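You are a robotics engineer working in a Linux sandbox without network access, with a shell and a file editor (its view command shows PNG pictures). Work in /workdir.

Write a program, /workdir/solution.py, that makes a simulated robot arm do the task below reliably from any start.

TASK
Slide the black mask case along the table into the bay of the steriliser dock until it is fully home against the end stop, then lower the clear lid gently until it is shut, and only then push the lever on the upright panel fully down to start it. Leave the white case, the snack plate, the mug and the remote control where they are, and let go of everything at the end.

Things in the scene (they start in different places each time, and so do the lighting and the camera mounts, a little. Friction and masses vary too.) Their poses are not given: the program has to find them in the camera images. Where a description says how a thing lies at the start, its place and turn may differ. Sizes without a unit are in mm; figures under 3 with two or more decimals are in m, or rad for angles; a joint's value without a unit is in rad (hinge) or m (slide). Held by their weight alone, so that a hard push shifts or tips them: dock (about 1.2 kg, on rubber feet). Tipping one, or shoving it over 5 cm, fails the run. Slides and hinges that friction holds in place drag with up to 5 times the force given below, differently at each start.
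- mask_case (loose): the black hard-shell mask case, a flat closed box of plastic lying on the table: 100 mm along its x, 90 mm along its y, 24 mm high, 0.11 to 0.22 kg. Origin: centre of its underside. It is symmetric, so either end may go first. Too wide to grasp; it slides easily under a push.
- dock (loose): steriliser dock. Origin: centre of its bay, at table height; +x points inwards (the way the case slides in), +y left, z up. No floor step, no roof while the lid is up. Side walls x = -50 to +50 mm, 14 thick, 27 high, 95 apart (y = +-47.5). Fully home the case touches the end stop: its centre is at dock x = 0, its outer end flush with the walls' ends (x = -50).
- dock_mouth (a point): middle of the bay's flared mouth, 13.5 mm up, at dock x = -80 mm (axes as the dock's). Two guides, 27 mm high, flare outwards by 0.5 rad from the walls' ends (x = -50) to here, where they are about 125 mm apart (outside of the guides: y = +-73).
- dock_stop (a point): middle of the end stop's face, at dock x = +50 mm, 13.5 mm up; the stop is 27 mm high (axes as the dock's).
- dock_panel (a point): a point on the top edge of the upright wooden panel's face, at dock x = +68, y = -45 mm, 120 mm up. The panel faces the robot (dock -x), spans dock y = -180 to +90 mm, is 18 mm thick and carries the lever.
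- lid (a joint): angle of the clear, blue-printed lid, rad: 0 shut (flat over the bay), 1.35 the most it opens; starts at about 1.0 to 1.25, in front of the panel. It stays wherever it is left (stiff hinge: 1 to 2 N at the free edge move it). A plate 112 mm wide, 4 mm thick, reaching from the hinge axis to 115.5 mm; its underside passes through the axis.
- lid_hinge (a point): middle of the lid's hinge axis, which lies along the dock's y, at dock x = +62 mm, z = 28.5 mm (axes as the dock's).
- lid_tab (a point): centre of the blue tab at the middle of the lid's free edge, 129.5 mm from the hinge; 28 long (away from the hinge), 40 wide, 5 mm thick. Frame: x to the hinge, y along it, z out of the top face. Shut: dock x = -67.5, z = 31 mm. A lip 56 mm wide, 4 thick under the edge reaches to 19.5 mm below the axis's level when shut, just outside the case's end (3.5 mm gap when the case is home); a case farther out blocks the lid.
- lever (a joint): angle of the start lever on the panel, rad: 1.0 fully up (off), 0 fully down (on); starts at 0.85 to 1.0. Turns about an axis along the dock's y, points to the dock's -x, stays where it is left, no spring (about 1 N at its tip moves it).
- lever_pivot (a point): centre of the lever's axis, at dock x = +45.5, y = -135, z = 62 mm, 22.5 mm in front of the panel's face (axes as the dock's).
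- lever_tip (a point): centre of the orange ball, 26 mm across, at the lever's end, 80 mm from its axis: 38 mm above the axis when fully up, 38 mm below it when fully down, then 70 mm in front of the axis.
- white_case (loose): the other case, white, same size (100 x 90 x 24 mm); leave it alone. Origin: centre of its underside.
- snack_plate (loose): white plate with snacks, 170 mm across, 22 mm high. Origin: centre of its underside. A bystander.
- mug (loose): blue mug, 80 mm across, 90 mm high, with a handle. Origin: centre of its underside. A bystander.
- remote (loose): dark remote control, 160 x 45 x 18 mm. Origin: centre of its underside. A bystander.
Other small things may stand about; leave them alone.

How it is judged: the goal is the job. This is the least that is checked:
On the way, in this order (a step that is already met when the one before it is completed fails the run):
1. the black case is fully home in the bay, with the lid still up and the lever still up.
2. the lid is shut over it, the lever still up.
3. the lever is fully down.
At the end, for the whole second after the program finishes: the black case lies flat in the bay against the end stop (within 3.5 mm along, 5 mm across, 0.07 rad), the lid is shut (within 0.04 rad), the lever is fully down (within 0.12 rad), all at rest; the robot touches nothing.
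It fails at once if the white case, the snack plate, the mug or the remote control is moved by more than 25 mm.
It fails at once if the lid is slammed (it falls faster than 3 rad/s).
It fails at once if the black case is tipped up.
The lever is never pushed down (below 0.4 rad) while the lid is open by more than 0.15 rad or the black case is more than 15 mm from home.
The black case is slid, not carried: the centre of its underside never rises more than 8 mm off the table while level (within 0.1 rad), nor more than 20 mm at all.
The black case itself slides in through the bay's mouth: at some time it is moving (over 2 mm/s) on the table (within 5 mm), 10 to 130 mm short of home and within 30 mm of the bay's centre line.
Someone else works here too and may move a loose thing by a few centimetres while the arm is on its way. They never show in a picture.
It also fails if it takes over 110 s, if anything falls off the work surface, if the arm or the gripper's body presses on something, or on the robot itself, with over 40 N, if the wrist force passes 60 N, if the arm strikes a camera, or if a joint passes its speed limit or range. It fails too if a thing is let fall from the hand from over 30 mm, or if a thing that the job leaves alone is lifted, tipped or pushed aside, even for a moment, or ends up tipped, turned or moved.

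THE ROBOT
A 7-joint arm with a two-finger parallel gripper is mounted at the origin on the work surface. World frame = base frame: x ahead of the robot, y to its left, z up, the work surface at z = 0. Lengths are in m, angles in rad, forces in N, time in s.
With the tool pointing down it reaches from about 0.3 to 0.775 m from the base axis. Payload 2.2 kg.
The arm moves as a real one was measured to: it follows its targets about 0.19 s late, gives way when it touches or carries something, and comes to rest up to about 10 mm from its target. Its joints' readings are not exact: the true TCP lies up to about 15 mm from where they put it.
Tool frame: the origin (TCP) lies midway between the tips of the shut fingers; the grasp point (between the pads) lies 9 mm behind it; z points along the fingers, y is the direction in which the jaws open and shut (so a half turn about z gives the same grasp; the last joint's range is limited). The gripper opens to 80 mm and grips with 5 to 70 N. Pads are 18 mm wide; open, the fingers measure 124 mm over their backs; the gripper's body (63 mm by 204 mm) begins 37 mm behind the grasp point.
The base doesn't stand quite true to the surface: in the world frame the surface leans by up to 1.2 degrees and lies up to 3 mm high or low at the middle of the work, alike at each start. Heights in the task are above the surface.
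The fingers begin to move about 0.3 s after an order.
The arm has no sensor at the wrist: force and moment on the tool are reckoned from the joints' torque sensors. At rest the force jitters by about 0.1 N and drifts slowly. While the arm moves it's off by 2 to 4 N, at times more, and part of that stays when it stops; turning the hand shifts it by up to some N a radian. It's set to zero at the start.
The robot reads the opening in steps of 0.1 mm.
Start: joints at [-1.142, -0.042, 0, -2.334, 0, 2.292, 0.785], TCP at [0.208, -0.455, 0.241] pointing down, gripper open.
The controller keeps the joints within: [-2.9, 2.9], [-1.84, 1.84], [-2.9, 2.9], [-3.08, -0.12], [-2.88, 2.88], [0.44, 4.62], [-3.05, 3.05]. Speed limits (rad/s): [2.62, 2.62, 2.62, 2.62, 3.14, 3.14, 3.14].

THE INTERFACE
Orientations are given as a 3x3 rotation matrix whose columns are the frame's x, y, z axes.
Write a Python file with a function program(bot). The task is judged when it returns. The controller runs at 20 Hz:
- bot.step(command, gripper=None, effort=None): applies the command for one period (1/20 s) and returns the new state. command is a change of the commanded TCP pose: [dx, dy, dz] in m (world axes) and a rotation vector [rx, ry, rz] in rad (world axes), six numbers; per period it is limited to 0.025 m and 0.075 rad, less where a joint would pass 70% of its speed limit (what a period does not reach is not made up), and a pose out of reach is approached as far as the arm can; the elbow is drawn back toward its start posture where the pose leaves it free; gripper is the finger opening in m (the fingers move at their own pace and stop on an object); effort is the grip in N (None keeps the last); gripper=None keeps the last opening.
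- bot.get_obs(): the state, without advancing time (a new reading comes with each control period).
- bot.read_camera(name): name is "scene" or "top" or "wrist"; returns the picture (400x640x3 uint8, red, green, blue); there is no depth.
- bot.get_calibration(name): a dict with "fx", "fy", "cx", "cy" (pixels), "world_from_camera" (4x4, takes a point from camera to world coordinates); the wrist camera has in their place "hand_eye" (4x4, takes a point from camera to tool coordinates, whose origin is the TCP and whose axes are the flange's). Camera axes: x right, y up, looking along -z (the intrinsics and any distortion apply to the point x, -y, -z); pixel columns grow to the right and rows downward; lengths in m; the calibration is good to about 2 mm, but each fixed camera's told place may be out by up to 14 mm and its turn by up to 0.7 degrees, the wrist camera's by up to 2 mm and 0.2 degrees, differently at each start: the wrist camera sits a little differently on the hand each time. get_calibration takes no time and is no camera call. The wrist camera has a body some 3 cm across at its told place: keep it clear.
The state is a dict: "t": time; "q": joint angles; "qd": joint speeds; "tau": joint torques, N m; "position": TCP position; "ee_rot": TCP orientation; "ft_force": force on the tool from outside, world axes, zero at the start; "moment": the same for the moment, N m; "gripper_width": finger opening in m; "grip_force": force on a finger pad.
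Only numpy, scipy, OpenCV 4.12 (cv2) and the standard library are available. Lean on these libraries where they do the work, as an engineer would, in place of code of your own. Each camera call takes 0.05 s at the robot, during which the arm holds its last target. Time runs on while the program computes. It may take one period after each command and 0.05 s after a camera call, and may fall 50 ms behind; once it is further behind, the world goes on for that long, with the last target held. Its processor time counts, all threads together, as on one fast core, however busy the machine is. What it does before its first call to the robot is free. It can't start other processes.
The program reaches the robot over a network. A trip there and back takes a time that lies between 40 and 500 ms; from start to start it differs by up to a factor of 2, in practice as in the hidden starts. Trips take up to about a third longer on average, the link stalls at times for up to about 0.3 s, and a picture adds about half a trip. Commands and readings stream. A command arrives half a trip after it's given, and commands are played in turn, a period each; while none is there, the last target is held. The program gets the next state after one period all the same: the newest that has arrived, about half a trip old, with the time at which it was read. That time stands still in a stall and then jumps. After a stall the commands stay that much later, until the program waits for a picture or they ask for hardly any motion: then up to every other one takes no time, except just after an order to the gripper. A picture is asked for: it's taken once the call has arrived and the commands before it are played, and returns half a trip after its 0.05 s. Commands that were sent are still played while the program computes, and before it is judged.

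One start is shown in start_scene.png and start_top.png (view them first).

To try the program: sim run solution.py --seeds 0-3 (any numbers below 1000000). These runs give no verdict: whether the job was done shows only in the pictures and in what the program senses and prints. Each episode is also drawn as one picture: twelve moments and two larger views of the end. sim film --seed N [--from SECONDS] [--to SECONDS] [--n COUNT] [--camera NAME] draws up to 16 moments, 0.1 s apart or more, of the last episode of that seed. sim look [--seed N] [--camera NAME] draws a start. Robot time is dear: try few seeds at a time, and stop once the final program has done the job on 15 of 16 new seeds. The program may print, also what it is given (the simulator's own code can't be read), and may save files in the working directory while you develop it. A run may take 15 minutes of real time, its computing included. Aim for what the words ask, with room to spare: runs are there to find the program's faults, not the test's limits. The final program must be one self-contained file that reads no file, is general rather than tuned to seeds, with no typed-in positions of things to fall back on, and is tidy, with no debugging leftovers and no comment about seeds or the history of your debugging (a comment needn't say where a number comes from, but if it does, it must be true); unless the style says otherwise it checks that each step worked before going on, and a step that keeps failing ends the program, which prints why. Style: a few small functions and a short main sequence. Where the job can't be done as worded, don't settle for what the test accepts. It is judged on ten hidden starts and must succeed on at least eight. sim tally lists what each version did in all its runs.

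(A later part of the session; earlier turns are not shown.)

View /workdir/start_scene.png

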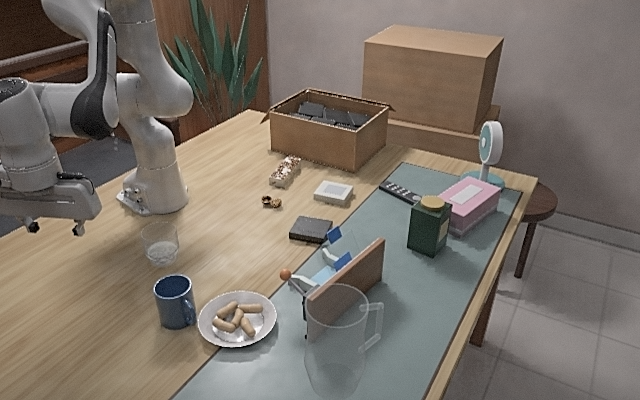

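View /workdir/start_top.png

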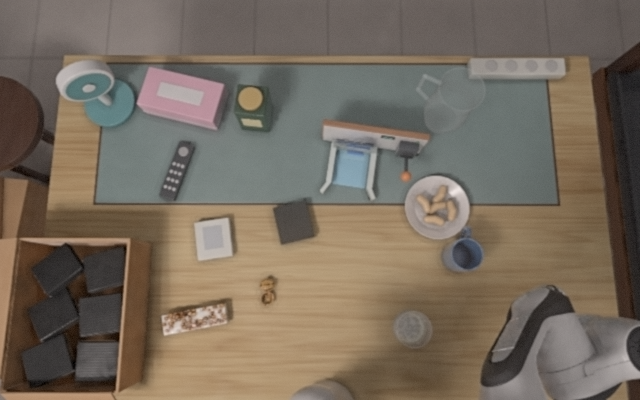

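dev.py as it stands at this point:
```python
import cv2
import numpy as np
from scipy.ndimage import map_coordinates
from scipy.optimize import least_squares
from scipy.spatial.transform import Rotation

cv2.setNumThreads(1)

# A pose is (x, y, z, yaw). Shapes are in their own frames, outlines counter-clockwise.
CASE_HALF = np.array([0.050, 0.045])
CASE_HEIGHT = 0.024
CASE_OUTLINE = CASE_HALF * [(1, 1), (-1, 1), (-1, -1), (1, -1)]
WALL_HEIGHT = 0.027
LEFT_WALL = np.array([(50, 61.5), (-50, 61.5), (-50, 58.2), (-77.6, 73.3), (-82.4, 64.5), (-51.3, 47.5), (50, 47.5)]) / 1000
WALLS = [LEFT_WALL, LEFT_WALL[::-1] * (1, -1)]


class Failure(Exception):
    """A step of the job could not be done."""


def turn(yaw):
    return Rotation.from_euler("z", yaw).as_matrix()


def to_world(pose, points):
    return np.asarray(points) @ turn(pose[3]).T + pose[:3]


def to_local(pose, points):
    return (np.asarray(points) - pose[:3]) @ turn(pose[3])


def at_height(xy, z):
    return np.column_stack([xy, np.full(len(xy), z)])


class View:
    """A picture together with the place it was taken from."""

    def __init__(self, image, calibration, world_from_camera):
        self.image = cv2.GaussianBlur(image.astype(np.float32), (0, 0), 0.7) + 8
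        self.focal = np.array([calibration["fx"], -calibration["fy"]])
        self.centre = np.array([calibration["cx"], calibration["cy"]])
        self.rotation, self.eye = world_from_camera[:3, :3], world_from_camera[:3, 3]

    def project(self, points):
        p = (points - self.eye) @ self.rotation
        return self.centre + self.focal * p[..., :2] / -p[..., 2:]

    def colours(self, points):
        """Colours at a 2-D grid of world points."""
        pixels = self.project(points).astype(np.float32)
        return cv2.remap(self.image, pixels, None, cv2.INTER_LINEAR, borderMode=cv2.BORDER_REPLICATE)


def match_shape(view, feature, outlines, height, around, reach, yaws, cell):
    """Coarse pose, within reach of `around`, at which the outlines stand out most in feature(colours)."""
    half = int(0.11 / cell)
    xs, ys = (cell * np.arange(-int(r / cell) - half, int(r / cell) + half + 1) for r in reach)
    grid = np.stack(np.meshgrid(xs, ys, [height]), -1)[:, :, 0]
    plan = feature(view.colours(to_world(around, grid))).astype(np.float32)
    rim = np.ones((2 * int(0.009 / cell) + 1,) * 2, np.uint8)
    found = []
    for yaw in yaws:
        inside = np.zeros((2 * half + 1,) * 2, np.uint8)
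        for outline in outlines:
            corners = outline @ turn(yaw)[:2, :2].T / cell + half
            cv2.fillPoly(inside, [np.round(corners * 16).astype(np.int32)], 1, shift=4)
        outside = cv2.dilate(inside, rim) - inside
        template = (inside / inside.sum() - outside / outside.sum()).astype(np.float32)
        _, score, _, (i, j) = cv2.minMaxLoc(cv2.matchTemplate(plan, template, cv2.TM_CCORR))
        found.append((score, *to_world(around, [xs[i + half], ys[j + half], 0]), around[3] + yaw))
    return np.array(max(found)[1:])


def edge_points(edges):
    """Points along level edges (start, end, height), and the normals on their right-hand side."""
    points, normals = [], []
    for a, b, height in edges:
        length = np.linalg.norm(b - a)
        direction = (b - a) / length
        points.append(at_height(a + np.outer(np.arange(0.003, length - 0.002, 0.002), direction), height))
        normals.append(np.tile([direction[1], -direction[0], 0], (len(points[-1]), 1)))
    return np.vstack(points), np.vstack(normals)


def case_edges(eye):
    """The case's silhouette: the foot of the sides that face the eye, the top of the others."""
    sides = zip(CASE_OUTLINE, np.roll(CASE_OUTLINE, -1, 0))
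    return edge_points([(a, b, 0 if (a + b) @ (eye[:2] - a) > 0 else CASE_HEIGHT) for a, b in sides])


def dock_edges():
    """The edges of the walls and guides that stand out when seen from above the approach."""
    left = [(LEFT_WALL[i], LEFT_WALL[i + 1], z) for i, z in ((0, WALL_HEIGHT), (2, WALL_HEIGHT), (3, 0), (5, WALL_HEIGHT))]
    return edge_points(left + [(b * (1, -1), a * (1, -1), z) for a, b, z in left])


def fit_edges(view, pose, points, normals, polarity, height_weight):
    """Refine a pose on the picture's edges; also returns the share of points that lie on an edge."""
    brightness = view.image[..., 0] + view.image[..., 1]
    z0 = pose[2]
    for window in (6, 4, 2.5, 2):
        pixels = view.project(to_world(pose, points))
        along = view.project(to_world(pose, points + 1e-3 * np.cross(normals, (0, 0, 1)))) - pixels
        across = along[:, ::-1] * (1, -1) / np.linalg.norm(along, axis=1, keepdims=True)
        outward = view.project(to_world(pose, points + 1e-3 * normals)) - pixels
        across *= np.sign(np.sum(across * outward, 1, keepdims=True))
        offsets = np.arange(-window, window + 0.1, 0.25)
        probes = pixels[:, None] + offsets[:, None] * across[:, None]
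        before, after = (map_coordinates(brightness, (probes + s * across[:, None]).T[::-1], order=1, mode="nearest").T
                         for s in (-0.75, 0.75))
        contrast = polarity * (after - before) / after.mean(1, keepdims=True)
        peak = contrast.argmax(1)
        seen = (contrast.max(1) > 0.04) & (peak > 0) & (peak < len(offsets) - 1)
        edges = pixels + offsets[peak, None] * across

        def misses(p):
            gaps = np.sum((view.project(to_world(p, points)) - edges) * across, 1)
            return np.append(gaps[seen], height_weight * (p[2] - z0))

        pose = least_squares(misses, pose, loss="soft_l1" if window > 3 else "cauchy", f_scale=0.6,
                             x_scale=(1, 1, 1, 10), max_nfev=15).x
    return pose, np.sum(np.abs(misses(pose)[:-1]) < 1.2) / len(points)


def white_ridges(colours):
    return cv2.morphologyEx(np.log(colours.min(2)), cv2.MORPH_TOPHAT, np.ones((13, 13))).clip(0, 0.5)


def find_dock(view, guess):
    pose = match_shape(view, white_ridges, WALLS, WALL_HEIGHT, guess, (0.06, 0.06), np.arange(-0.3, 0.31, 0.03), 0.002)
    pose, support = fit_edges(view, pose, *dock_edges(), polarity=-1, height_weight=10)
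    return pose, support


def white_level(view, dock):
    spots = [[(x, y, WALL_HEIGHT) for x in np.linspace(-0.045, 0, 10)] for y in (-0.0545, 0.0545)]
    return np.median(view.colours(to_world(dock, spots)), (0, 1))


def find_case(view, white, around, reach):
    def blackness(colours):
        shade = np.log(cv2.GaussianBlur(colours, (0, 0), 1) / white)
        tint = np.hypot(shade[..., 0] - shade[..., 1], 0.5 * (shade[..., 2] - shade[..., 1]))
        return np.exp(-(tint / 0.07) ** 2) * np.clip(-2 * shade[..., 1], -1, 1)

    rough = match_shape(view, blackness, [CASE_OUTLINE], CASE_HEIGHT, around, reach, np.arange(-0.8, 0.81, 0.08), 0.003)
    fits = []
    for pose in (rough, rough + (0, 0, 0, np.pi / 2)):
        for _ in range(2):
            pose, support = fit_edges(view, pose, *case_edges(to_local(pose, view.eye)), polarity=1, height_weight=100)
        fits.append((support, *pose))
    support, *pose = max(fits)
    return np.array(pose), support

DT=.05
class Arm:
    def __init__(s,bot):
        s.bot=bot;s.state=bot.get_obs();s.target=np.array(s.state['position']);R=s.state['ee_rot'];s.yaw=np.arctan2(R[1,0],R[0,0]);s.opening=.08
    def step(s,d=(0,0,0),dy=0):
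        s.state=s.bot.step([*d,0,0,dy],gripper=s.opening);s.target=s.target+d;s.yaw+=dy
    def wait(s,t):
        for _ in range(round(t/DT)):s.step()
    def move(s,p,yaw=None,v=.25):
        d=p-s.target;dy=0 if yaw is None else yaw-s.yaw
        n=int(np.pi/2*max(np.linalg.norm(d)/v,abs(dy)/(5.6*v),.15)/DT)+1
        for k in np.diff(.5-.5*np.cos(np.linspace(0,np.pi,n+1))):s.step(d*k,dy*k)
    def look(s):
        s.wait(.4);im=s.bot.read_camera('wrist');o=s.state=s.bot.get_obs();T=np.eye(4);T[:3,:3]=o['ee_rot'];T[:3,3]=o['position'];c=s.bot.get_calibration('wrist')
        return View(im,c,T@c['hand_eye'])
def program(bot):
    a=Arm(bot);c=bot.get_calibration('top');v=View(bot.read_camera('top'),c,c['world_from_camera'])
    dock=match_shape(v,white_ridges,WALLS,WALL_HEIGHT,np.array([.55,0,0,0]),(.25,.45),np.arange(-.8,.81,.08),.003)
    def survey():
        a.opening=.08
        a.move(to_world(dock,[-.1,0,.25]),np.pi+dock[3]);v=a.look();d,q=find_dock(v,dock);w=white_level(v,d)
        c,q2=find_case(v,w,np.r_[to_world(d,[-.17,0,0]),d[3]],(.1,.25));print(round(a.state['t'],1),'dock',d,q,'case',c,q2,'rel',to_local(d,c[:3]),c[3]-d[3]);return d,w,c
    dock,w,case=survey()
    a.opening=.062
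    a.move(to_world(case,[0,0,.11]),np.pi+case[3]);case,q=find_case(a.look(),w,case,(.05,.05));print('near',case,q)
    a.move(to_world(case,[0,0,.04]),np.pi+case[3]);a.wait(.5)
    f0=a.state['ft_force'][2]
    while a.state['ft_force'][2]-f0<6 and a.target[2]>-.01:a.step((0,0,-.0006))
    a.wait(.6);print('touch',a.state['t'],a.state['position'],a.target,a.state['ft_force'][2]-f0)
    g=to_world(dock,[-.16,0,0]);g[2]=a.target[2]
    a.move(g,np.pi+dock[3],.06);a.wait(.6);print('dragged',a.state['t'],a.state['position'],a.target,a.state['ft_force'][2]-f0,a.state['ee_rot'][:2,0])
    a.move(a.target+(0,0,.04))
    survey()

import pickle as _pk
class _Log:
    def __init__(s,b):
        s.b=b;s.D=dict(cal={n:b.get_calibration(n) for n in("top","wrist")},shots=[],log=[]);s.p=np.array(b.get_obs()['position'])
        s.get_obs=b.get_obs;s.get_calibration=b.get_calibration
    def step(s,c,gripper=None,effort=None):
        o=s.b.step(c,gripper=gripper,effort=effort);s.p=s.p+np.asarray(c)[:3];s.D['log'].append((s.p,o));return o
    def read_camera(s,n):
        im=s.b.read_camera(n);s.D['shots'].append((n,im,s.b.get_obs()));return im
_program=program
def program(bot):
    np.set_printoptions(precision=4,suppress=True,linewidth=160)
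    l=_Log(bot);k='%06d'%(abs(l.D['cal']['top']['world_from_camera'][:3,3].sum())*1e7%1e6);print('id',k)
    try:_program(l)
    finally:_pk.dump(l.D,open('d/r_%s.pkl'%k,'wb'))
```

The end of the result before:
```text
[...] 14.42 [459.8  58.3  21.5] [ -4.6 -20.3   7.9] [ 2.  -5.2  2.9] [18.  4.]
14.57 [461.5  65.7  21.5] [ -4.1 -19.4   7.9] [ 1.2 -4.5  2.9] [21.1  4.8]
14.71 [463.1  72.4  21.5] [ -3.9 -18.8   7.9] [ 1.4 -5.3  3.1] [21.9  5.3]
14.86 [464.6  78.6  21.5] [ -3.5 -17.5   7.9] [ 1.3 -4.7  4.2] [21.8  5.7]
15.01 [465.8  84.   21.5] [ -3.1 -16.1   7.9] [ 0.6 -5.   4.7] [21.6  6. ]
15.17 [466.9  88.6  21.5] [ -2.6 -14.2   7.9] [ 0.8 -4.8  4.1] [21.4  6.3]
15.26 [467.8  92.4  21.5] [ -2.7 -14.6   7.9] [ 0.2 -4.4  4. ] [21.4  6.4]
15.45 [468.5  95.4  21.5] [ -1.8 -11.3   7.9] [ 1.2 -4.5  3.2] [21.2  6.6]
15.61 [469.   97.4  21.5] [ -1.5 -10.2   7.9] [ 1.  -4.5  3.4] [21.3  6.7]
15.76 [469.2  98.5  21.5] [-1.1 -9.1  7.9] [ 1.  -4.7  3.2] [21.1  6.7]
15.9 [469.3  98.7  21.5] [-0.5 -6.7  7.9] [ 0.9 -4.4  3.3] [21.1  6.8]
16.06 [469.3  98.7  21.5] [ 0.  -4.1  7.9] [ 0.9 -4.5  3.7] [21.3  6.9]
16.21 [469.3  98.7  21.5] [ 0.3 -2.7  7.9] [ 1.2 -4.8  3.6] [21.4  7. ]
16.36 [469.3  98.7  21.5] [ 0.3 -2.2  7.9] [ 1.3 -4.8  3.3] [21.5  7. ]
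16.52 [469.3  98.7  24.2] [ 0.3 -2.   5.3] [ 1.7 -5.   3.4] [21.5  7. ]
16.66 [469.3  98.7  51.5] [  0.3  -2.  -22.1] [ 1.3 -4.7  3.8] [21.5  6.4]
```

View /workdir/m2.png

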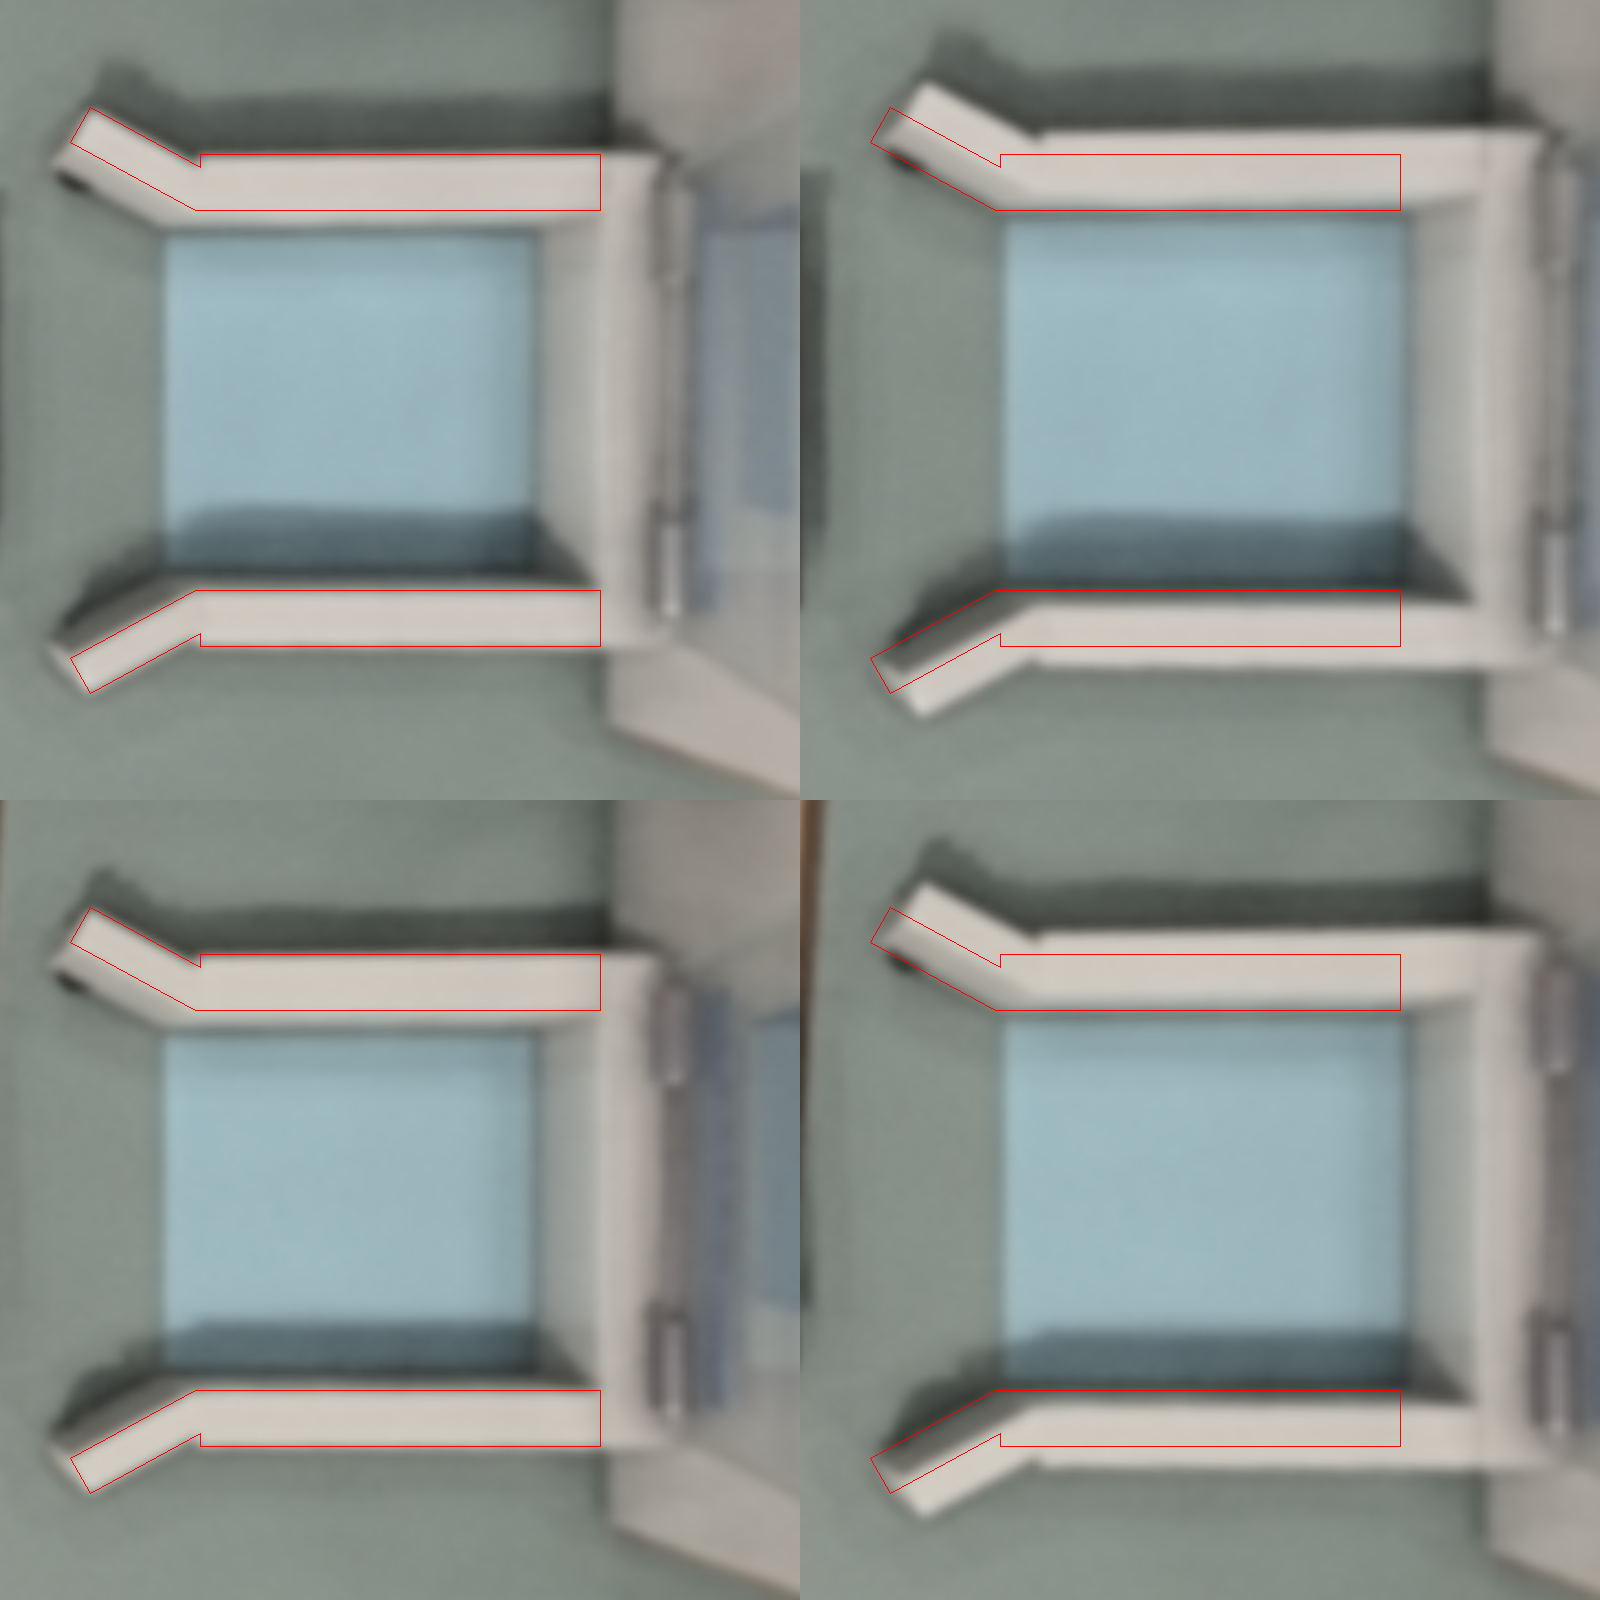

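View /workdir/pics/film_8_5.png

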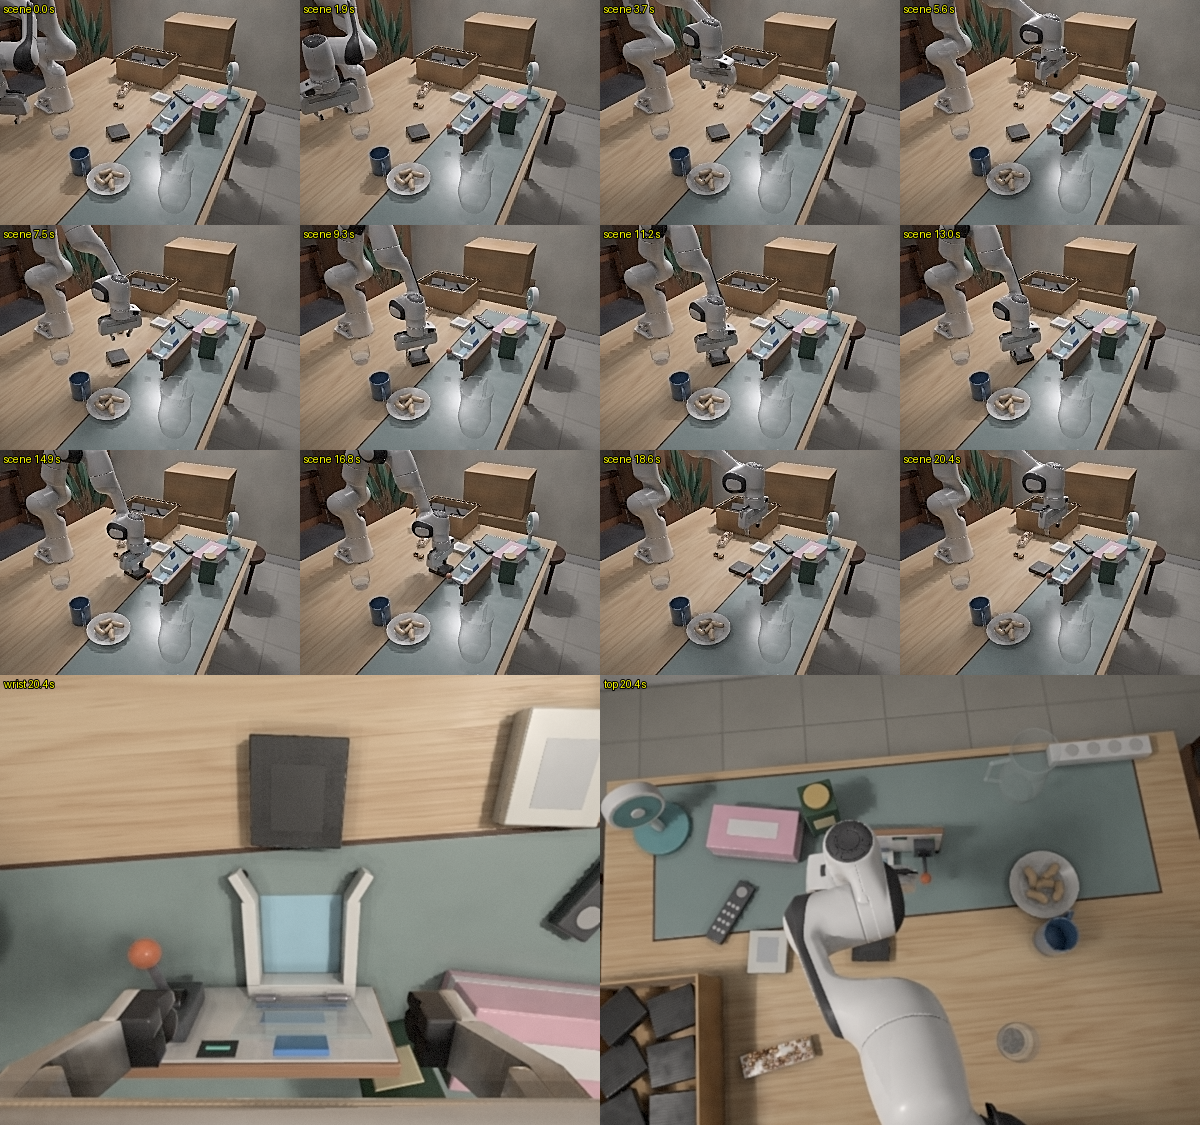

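```bash
cd /workdir; cat > solution.py <<'E'
"""Slide the black mask case into the steriliser dock, shut the lid, push the lever down.

The top camera finds the dock roughly; everything else is measured with the wrist camera.
The hand works with that camera on the robot's side, where it is clear of the open lid.
Units are m, rad, N and s. A pose is (x, y, z, yaw).
"""
from collections import namedtuple

import cv2
import numpy as np
from scipy.ndimage import map_coordinates
from scipy.optimize import least_squares
from scipy.spatial.transform import Rotation

cv2.setNumThreads(1)

# The case in its own frame. Outlines run counter-clockwise.
CASE_HALF = np.array([0.050, 0.045])
CASE_OUTLINE = CASE_HALF * [(1, 1), (-1, 1), (-1, -1), (1, -1)]
CASE_HEIGHT = 0.024

# The dock in its own frame.
LEFT_WALL = np.array([(50, 61.5), (-50, 61.5), (-50, 58.2), (-77.6, 73.3),
                      (-82.4, 64.5), (-51.3, 47.5), (50, 47.5)]) / 1000
WALLS = [LEFT_WALL, LEFT_WALL[::-1] * (1, -1)]
WALL_HEIGHT = 0.027
LID_HINGE = np.array([0.062, 0, 0.0285])
TAB_RADIUS, TAB_THICKNESS = 0.1295, 0.005
LEVER_PIVOT = np.array([0.0455, -0.135, 0.062])
LEVER_LENGTH, BALL_RADIUS = 0.080, 0.013
MOUTH_X = -0.125    # a case centred beyond this has its nose between the guides
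LINE_UP_X = -0.165  # a case centred here can turn without touching the guides
VIEWPOINTS = [(-0.10, 0, 0.25), (-0.13, 0.02, 0.27), (-0.09, -0.02, 0.29)]

# The robot.
PERIOD = 0.05
OPEN = 0.08
PAD_HALF_WIDTH = 0.009
MAX_YAW = 3.7       # of the hand, from the bearing of the TCP: keeps the last joint in range
CREEP = 0.008       # speed at which a stop is met
WORKSPACE_CENTRE, WORKSPACE_REACH = np.array([0.55, 0, 0, 0]), (0.25, 0.45)

Scene = namedtuple("Scene", "dock case white lid lever")


class Failure(Exception):
    """A step of the job could not be done."""


# ---------------------------------------------------------------- geometry

def turn(yaw):
    c, s = np.cos(yaw), np.sin(yaw)
    return np.array([[c, -s, 0], [s, c, 0], [0, 0, 1]])


def to_world(pose, points):
    return np.asarray(points) @ turn(pose[3]).T + pose[:3]


def to_local(pose, points):
    return (np.asarray(points) - pose[:3]) @ turn(pose[3])


def case_offset(dock, case):
    """The case's x, y and turn from home; either end may go first."""
    x, y, _ = to_local(dock, case[:3])
    return x, y, (case[3] - dock[3] + np.pi / 2) % np.pi - np.pi / 2


def lid_point(angle, radius=TAB_RADIUS):
    """A point on the top face of the lid's tab, in the dock's frame."""
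    c, s = np.cos(angle), np.sin(angle)
    return LID_HINGE + radius * np.array([-c, 0, s]) + TAB_THICKNESS * np.array([s, 0, c])


def ball_point(angle):
    """The centre of the lever's ball in the dock's frame; the lever is level at 0.5 rad."""
    return LEVER_PIVOT + LEVER_LENGTH * np.array([-np.cos(angle - 0.5), 0, np.sin(angle - 0.5)])


def edge_points(edges):
    """Points along level edges (start, end, height), and the normals on their right-hand side."""
    points, normals = [], []
    for a, b, height in edges:
        length = np.linalg.norm(b - a)
        dx, dy = (b - a) / length
        for s in np.arange(0.003, length - 0.002, 0.002):
            points.append((a[0] + s * dx, a[1] + s * dy, height))
            normals.append((dy, -dx, 0))
    return np.array(points), np.array(normals)


def case_edges(eye):
    """The case's silhouette: the foot of the sides that face the eye, the top of the others."""
    sides = zip(CASE_OUTLINE, np.roll(CASE_OUTLINE, -1, 0))
    return edge_points([(a, b, 0 if (a + b) @ (eye[:2] - a) > 0 else CASE_HEIGHT) for a, b in sides])


def dock_edges():
    """The edges of the walls and guides that stand out when seen from in front and above."""
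    left = [(LEFT_WALL[i], LEFT_WALL[i + 1], height)
            for i, height in ((0, WALL_HEIGHT), (2, WALL_HEIGHT), (3, 0), (5, WALL_HEIGHT))]
    return edge_points(left + [(b * (1, -1), a * (1, -1), height) for a, b, height in left])


# ---------------------------------------------------------------- vision

class View:
    """A picture together with the place it was taken from."""

    def __init__(self, image, calibration, world_from_camera):
        self.image = cv2.GaussianBlur(image.astype(np.float32), (0, 0), 0.7) + 8  # lifted: logarithms are taken
        self.focal = np.array([calibration["fx"], -calibration["fy"]])
        self.centre = np.array([calibration["cx"], calibration["cy"]])
        self.rotation, self.eye = world_from_camera[:3, :3], world_from_camera[:3, 3]

    def project(self, points):
        p = (points - self.eye) @ self.rotation
        return self.centre + self.focal * p[..., :2] / -p[..., 2:]

    def point_at(self, pixel, height):
        ray = self.rotation @ np.append((pixel - self.centre) / self.focal, -1)
        return self.eye + ray * (height - self.eye[2]) / ray[2]

    def colours(self, grid):
        """The colours seen at a 2-D grid of world points."""
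        pixels = self.project(grid).astype(np.float32)
        return cv2.remap(self.image, pixels, None, cv2.INTER_LINEAR, borderMode=cv2.BORDER_REPLICATE)


def match_shape(view, feature, outlines, height, around, reach, yaws, cell):
    """The rough pose, within reach of `around`, at which the outlines stand out most in feature(colours)."""
    half = int(0.11 / cell)
    xs, ys = (cell * np.arange(-int(r / cell) - half, int(r / cell) + half + 1) for r in reach)
    grid = np.stack(np.meshgrid(xs, ys, [height]), -1)[:, :, 0]
    plan = feature(view.colours(to_world(around, grid))).astype(np.float32)
    rim = np.ones((2 * int(0.009 / cell) + 1,) * 2, np.uint8)
    found = []
    for yaw in yaws:
        inside = np.zeros((2 * half + 1,) * 2, np.uint8)
        for outline in outlines:
            corners = outline @ turn(yaw)[:2, :2].T / cell + half
            cv2.fillPoly(inside, [np.round(corners * 16).astype(np.int32)], 1, shift=4)
        outside = cv2.dilate(inside, rim) - inside
        template = (inside / inside.sum() - outside / outside.sum()).astype(np.float32)
        _, score, _, (i, j) = cv2.minMaxLoc(cv2.matchTemplate(plan, template, cv2.TM_CCORR))
        found.append((score, *to_world(around, [xs[i + half], ys[j + half], 0]), around[3] + yaw))
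    return np.array(max(found)[1:])


def fit_edges(view, pose, points, normals, polarity, height_weight):
    """Refine a pose on the picture's edges (polarity +1: brighter outside).

    Also returns the support: the share of the points that end up on an edge.
    """
    brightness = view.image[..., 0] + view.image[..., 1]
    start_height = pose[2]
    for window in (6, 4, 2.5, 2):
        pixels = view.project(to_world(pose, points))
        along = view.project(to_world(pose, points + 1e-3 * np.cross(normals, (0, 0, 1)))) - pixels
        outward = along[:, ::-1] * (1, -1) / np.linalg.norm(along, axis=1, keepdims=True)
        offsets = np.arange(-window, window + 0.1, 0.25)
        probes = pixels[:, None] + offsets[:, None] * outward[:, None]
        inner, outer = (map_coordinates(brightness, (probes + s * outward[:, None]).T[::-1],
                                        order=1, mode="nearest").T for s in (-0.75, 0.75))
        contrast = polarity * (outer - inner) / outer.mean(1, keepdims=True)
        peak = contrast.argmax(1)
        seen = (contrast.max(1) > 0.04) & (peak > 0) & (peak < len(offsets) - 1)
        edges = pixels + offsets[peak, None] * outward

        def misses(p):
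            gaps = np.sum((view.project(to_world(p, points)) - edges) * outward, 1)
            return np.append(gaps[seen], height_weight * (p[2] - start_height))

        pose = least_squares(misses, pose, loss="soft_l1" if window > 3 else "cauchy", f_scale=0.6,
                             x_scale=(1, 1, 1, 10), max_nfev=15).x
    return pose, np.sum(np.abs(misses(pose)[:-1]) < 1.2) / len(points)


def white_ridges(colours):
    return cv2.morphologyEx(np.log(colours.min(2)), cv2.MORPH_TOPHAT, np.ones((13, 13))).clip(0, 0.5)


def find_dock(view, guess):
    """The dock's pose, or None."""
    rough = match_shape(view, white_ridges, WALLS, WALL_HEIGHT, guess, (0.06, 0.06), np.arange(-0.3, 0.31, 0.03), 0.002)
    pose, support = fit_edges(view, rough, *dock_edges(), polarity=-1, height_weight=10)
    return pose if support > 0.45 else None


def dock_white(view, dock):
    """The colour of the walls' tops: white in this light."""
    spots = [[(x, y, WALL_HEIGHT) for x in np.linspace(-0.045, 0, 10)] for y in (-0.0545, 0.0545)]
    return np.median(view.colours(to_world(dock, spots)), (0, 1))


def find_case(view, white, around, reach):
    """The black case's pose, or None."""
    def blackness(colours):
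        red, green, blue = cv2.split(np.log(cv2.GaussianBlur(colours, (0, 0), 1) / white))
        tint = np.hypot(red - green, 0.5 * (blue - green))
        return np.exp(-(tint / 0.07) ** 2) * np.clip(-2 * green, -1, 1)

    rough = match_shape(view, blackness, [CASE_OUTLINE], CASE_HEIGHT, around, reach, np.arange(-0.8, 0.81, 0.08), 0.003)
    fits = []
    for pose in (rough, rough + (0, 0, 0, np.pi / 2)):  # nearly square: the edges tell which side is the long one
        for _ in range(2):
            pose, support = fit_edges(view, pose, *case_edges(to_local(pose, view.eye)), polarity=1, height_weight=100)
        fits.append((support, *pose))
    support, *pose = max(fits)
    return np.array(pose) if support > 0.55 else None


def colour_excess(view, white, channel, blur):
    """How much one colour channel exceeds the larger of the other two, pixel by pixel."""
    shade = np.log(view.image / white)
    return cv2.GaussianBlur((shade[..., channel] - np.delete(shade, channel, 2).max(2)).clip(0), (0, 0), blur)


def joint_angle(view, dock, point, excess):
    """The angle at which point(angle) lies on the peak of a colour; nan if that colour is not there."""
    angles = np.arange(-0.2, 1.4, 0.01)
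    pixels = view.project(to_world(dock, [point(angle) for angle in angles]))
    strength = map_coordinates(excess, pixels.T[::-1], order=1)
    return angles[strength.argmax()] if strength.max() > 0.08 else np.nan


# ---------------------------------------------------------------- motion

class Arm:
    """Keeps the commanded pose: TCP target, yaw of the hand, and its lean towards the wrist camera's side."""

    def __init__(self, bot):
        self.bot, self.state, self.opening = bot, bot.get_obs(), OPEN
        self.target = self.position
        self.angles = np.array([np.arctan2(self.state["ee_rot"][1][0], self.state["ee_rot"][0][0]), 0])
        self.forces = [self.state["ft_force"]]

    @property
    def position(self):
        return np.array(self.state["position"])

    @property
    def force(self):
        return np.median(self.forces[-5:], 0)

    def step(self, shift=(0, 0, 0), swing=(0, 0)):
        old, new = Rotation.from_euler("ZY", [self.angles, self.angles + swing])
        self.state = self.bot.step([*shift, *(new * old.inv()).as_rotvec()], gripper=self.opening)
        self.target, self.angles = self.target + shift, self.angles + swing
        self.forces.append(self.state["ft_force"])

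    def wait(self, seconds):
        for _ in range(round(seconds / PERIOD)):
            self.step()

    def move(self, goal, yaw=None, lean=None, speed=0.25, turn_speed=1.4):
        """Move the target smoothly along a straight line."""
        yaw = self.angles[0] if yaw is None else min(yaw, MAX_YAW + np.arctan2(goal[1], goal[0]))
        shift, swing = goal - self.target, (yaw, self.angles[1] if lean is None else lean) - self.angles
        duration = np.pi / 2 * max(np.linalg.norm(shift) / speed, np.linalg.norm(swing) / turn_speed, 0.15)
        for share in np.diff(-np.cos(np.linspace(0, np.pi, int(duration / PERIOD) + 2)) / 2):
            self.step(share * shift, share * swing)

    def press(self, goal, speed, max_force, slack=0.008):
        """Advance in a straight line until something stops the fingers within slack of the goal.

        Returns False if they go past it, or meet max_force before they get there.
        """
        direction = (goal - self.position) / np.linalg.norm(goal - self.position)
        start_force, track = self.force, []
        while True:
            left = (goal - self.position) @ direction
            track.append((self.state["t"], left))
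            earlier = [then for t, then in track if t <= self.state["t"] - 0.5]
            stalled = bool(earlier) and earlier[-1] - left < 0.0006
            overrun = (self.target - goal) @ direction
            if left < -slack or overrun > 0.045 or (start_force - self.force) @ direction > max_force:
                return abs(left) < slack
            if stalled and left < slack:
                return True
            sideways = goal - self.position - left * direction
            self.step(direction * PERIOD * (speed if overrun < -0.004 else CREEP) + 0.03 * sideways)

    def look(self):
        self.wait(0.4)
        image, calibration = self.bot.read_camera("wrist"), self.bot.get_calibration("wrist")
        self.state = self.bot.get_obs()
        world_from_tool = np.eye(4)
        world_from_tool[:3, :3], world_from_tool[:3, 3] = self.state["ee_rot"], self.position
        return View(image, calibration, world_from_tool @ calibration["hand_eye"])


# ---------------------------------------------------------------- the job

def spot_dock(bot):
    """The dock's rough pose from the top camera."""
    calibration = bot.get_calibration("top")
    view = View(bot.read_camera("top"), calibration, np.asarray(calibration["world_from_camera"]))
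    return match_shape(view, white_ridges, WALLS, WALL_HEIGHT, WORKSPACE_CENTRE, WORKSPACE_REACH,
                       np.arange(-0.8, 0.81, 0.08), 0.003)


def survey(arm, guess):
    """Measure the dock, case, lid and lever in one picture from above."""
    arm.opening = OPEN
    for viewpoint in VIEWPOINTS:
        arm.move(to_world(guess, viewpoint), np.pi + guess[3], lean=0)
        view = arm.look()
        dock = find_dock(view, guess)
        if dock is None:
            continue
        white = dock_white(view, dock)
        case = find_case(view, white, np.append(to_world(dock, (-0.13, 0, 0)), dock[3]), (0.15, 0.28))
        if case is not None:
            scene = Scene(dock, case, white, joint_angle(view, dock, lid_point, colour_excess(view, white, 2, 8)),
                          joint_angle(view, dock, ball_point, colour_excess(view, white, 0, 8)))
            x, y, twist = case_offset(dock, case)
            print(f"{arm.state['t']:5.1f} s: case {1000 * x:.1f}, {1000 * y:.1f} mm, {twist:.2f} rad from home; "
                  f"lid {scene.lid:.2f}; lever {scene.lever:.2f}")
            return scene
    raise Failure("the dock and the black case cannot be made out")


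def line_up_case(arm, dock, case):
    """Rest two fingertips on the case and steer it over the table until it faces the bay."""
    x, y, twist = case_offset(dock, case)
    end_yaw = np.pi + dock[3] - max(twist, 0)
    arm.opening = 0.058
    arm.move(to_world(case, (0, 0, CASE_HEIGHT + 0.02)), end_yaw + twist)
    arm.wait(0.5)
    if arm.press(to_world(case, (0, 0, CASE_HEIGHT + 0.003)), 0.02, max_force=12, slack=0.009):
        def steer(x, y, yaw):
            arm.move(np.append(to_world(dock, (x, y, 0))[:2], arm.target[2]), yaw, speed=0.07, turn_speed=0.5)

        if x > LINE_UP_X + 0.005:
            steer(LINE_UP_X, y, None)
        steer(LINE_UP_X, 0, end_yaw)
        arm.wait(0.7)
        lag = to_local(dock, arm.position)[1]
        steer(LINE_UP_X, -lag, None)
        arm.wait(0.3)
    arm.move(arm.target + (0, 0, 0.05))


def push_case_home(arm, dock, case):
    """Push the case's end with two fingertips, the hand leaning away from the lid, until it meets the stop."""
    x, y, _ = case_offset(dock, case)
    behind = -CASE_HALF[0] - PAD_HALF_WIDTH
    start = np.append(to_world(dock, (x + behind - 0.015, y, 0))[:2], case[2] + 0.014)
    arm.opening = 0.04
    arm.move(start + (0, 0, 0.045), np.pi + dock[3], lean=0.15)
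    arm.move(start, speed=0.08)
    arm.wait(0.6)
    if abs(arm.position[2] - start[2]) < 0.006:
        arm.press(to_world(dock, (behind, 0, 0.010)), 0.035, max_force=8)
    arm.move(arm.position + turn(dock[3]) @ (-0.02, 0, 0.003), speed=0.1)
    arm.move(arm.target + (0, 0, 0.08))


def advance_case(arm, scene):
    """Line the case up if it needs that, else push it home; do nothing if it has just been moved."""
    dock, case = scene.dock, scene.case
    x, y, twist = case_offset(dock, case)
    if x < MOUTH_X:
        arm.move(to_world(case, (0, 0, 0.11)))
        case = find_case(arm.look(), scene.white, case, (0.05, 0.05))
        if case is None:
            case = scene.case
        if np.linalg.norm(case[:2] - scene.case[:2]) > 0.013:
            return
        dock = dock + (*(case - scene.case)[:2], 0, 0)  # the joints' errors shift both alike
    if abs(y) < 0.008 and abs(twist) < 0.12:
        push_case_home(arm, dock, case)
    else:
        line_up_case(arm, dock, case)


def lower_lid(arm, scene):
    """Put the fingertips behind the tab and draw it down along its arc."""
    def fingertip(angle):
        # The path sinks towards the hinge, so that friction presses the dock down rather than tips it.
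        # It is a little left of the middle to keep the hand away from the lever.
        return to_world(scene.dock, lid_point(angle, 0.121 + 0.005 * angle) + (PAD_HALF_WIDTH, 0.006, 0))

    angles = np.arange(1.42, 0.1, -0.3 * PERIOD)
    arm.opening = 0
    arm.move(fingertip(angles[0]) + (0, 0, 0.05))
    arm.move(fingertip(angles[0]), speed=0.12)
    arm.wait(0.4)
    start_force = arm.force
    for angle in angles:
        arm.step(fingertip(angle) - arm.target)
        if np.linalg.norm(arm.force - start_force) > 18:
            break
    else:
        arm.press(fingertip(0), 0.02, max_force=14)
    arm.move(arm.position + (0, 0, 0.07))


def push_lever(arm, scene):
    """Centre the fingertips over the ball and push it down to its stop."""
    ball = to_world(scene.dock, ball_point(scene.lever))
    arm.opening = 0.008
    arm.move(ball + (0, 0, 0.06))
    view = arm.look()
    orange = colour_excess(view, scene.white, 0, 12)
    near = cv2.circle(np.zeros(orange.shape, np.uint8), view.project(ball).astype(int), 35, 1, -1)
    _, strength, _, pixel = cv2.minMaxLoc(orange, near)
    if strength > 0.15:
        shift = view.point_at(pixel, ball[2]) - ball
        arm.move(ball + shift + (0, 0, BALL_RADIUS + 0.015))
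        arm.wait(0.4)
        arm.press(to_world(scene.dock, ball_point(0)) + shift + (0, 0, BALL_RADIUS), 0.035, max_force=14)
    arm.move(np.append(arm.position[:2], scene.dock[2] + 0.17))


def case_is_home(scene):
    x, y, twist = case_offset(scene.dock, scene.case)
    return x > -0.003 and abs(y) < 0.005 and abs(twist) < 0.07


def repeat_until(arm, scene, done, action, tries, complaint):
    """Act and look again until done(scene)."""
    for _ in range(tries):
        action(arm, scene)
        scene = survey(arm, scene.dock)
        if done(scene):
            return scene
    raise Failure(complaint)


def program(bot):
    arm = Arm(bot)
    try:
        scene = survey(arm, spot_dock(bot))
        scene = repeat_until(arm, scene, case_is_home, advance_case, 6, "the case will not go home")
        scene = repeat_until(arm, scene, lambda s: s.lid < 0.08, lower_lid, 2, "the lid will not shut")
        repeat_until(arm, scene, lambda s: s.lever < 0.12, push_lever, 2, "the lever will not go down")
        print("Done: case home, lid shut, lever down.")
    except Failure as failure:
        print(f"Stopped: {failure}.")
E
cat > mk.sh <<'E'
cat solution.py - wrap.py > dev.py <<'F'

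_press=Arm.press
def _p(s,goal,*a,**k):
    f=s.force;t=s.state['t'];r=_press(s,goal,*a,**k);print('   press %.1f-%.1f'%(t,s.state['t']),r,'pos-goal',((s.position-goal)*1000).round(1),'tgt-pos',((s.target-s.position)*1000).round(1),'dF',(s.force-f).round(1));return r
Arm.press=_p
_fd=find_dock
def find_dock(v,g):
    r=_fd(v,g);print('   dock',r);return r
_fc=find_case
def find_case(*a):
    r=_fc(*a);print('   case',r);return r
F
E
cat > t3.py <<'E'
from solution import *
import pickle
D=pickle.load(open('d/r_455736.pkl','rb'));cal=D['cal']
def wv(s):
    T=np.eye(4);T[:3,:3]=s[2]['ee_rot'];T[:3,3]=s[2]['position'];return View(s[1],cal['wrist'],T@cal['wrist']['hand_eye'])
v=wv(D['shots'][1]);d=find_dock(v,np.array([.639,-.058,0,0]));print(d);w=dock_white(v,d)
print(find_case(v,w,np.append(to_world(d,(-.13,0,0)),d[3]),(.15,.28)),joint_angle(v,d,lid_point,colour_excess(v,w,2,8)),joint_angle(v,d,ball_point,colour_excess(v,w,0,8)))
old,new=Rotation.from_euler("ZY",[[np.pi,0],[np.pi,.15]]);print(new.as_matrix()@np.diag([1,-1,-1]))
E
python3 t3.py
```

```text
[ 0.6392325  -0.05848926  0.01189581 -0.03873477]
[ 0.46458369  0.11333601 -0.00080384  0.33456711] 1.1300000000000012 0.9900000000000011
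[[-9.88771078e-01  1.22464680e-16  1.49438132e-01]
 [ 1.21089534e-16  1.00000000e+00 -1.83008931e-17]
 [-1.49438132e-01 -1.54074396e-33 -9.88771078e-01]]
```

```bash
cd /workdir; sh mk.sh; sim run dev.py --seeds 0,2
```

```text
seed 0: ran (49.64 s, 2.13 s of it while the program computed)
  peaks (forces smoothed over 0.04 s; joint_speed as a share of its limit): {'wrist_N': 10.92, 'joint_speed': 0.37}
  printed:
    id 455736
       dock [ 0.6392 -0.0585  0.012  -0.0389]
       case [ 0.4646  0.1131 -0.0004  0.3351]
      6.0 s: case -181.1, 164.7 mm, 0.37 rad from home; lid 1.13; lever 0.99
       case [0.4692 0.1187 0.0029 0.3326]
       press 9.6-12.6 True pos-goal [ 3.   0.7 -0.9] tgt-pos [  5.3   2.6 -11.4] dF [-1.3 -0.3  4. ]
       dock [ 0.6391 -0.0584  0.0118 -0.0379]
       case [ 0.4835 -0.0506  0.0052 -0.0537]
     20.0 s: case -155.8, 1.9 mm, -0.02 rad from home; lid 1.13; lever 0.99
       case [ 0.4857 -0.0473  0.0038 -0.0503]
       press 24.1-30.4 True pos-goal [-3.1  0.7 -0.8] tgt-pos [11.9 -1.2 -3.6] dF [-3.7  1.1  1.5]
       dock [ 0.6389 -0.0586  0.0107 -0.0379]
       case [ 0.6377 -0.0566  0.0137 -0.0299]
     33.3 s: case -1.2, 2.0 mm, 0.01 rad from home; lid 1.13; lever 0.99
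       press 40.0-43.2 True pos-goal [-1.6  2.3 -2.4] tgt-pos [  0.9  -7.7 -14.7] dF [-1.9  1.3  2.2]
       dock [ 0.637  -0.0581  0.0094 -0.0377]
       case None
       dock [ 0.6384 -0.0578  0.0112 -0.0391]
       case None
       dock [ 0.6397 -0.0594  0.0092 -0.0364]
       case None
    Stopped: the dock and the black case cannot be made out.
seed 2: ran (61.19 s, 2.64 s of it while the program computed)
  peaks (forces smoothed over 0.04 s; joint_speed as a share of its limit): {'wrist_N': 9.84, 'joint_speed': 0.37}; upsets: ['mask_case was moved 19 mm at 7.1 s']
  printed:
    id 921598
       dock [ 0.6509 -0.0504  0.0112  0.0077]
       case [ 0.4843 -0.0918  0.0049 -0.5174]
      5.9 s: case -166.9, -40.1 mm, -0.53 rad from home; lid 1.22; lever 0.88
       case [ 0.5036 -0.1006  0.0035 -0.5092]
       dock [ 0.6506 -0.0502  0.0113  0.0089]
       case [ 0.5007 -0.1004  0.0056 -0.5174]
     10.0 s: case -150.3, -48.8 mm, -0.53 rad from home; lid 1.22; lever 0.87
       case [ 0.501  -0.0994  0.0029 -0.509 ]
       press 13.3-15.9 True pos-goal [1.4 0.1 1.2] tgt-pos [  5.9  -1.8 -11.3] dF [-1.1  1.4  3.8]
       dock [ 0.6505 -0.05    0.0114  0.0088]
       case [ 0.4968 -0.0538  0.0036 -0.1113]
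     21.8 s: case -153.8, -2.4 mm, -0.12 rad from home; lid 1.22; lever 0.87
       case [ 0.4992 -0.0516  0.0026 -0.1058]
       press 24.8-27.4 True pos-goal [ 1.9 -0.3  1.4] tgt-pos [  6.5   1.2 -11. ] dF [-2.  -1.3  3.4]
       dock [ 0.6503 -0.0499  0.0112  0.0091]
       case [ 0.4971 -0.0534  0.0035 -0.0998]
     31.9 s: case -153.2, -2.1 mm, -0.11 rad from home; lid 1.22; lever 0.88
       case [ 0.5001 -0.0512  0.0029 -0.0943]
       press 36.0-42.1 True pos-goal [-3.6  0.1 -0.4] tgt-pos [11.5  0.  -3.5] dF [-5.5 -0.4 -0.3]
       dock [ 0.6509 -0.0503  0.0102  0.0085]
       case [ 0.6483 -0.0486  0.0162  0.0089]
     45.0 s: case -2.5, 1.7 mm, 0.00 rad from home; lid 1.22; lever 0.88
       press 51.7-54.8 True pos-goal [-1.6  1.8 -1.8] tgt-pos [  1.   -6.1 -14.6] dF [-2.4  1.1  1.8]
       dock [ 0.65   -0.0499  0.0103  0.0084]
       case None
       dock [ 0.6498 -0.0494  0.0106  0.0084]
       case None
       dock [ 0.651  -0.0509  0.0095  0.0101]
       case None
    Stopped: the dock and the black case cannot be made out.
seed 0 drawn, picture: /workdir/pics/film_10_0.png
seed 2 drawn, picture: /workdir/pics/film_10_2.png
2 run
```

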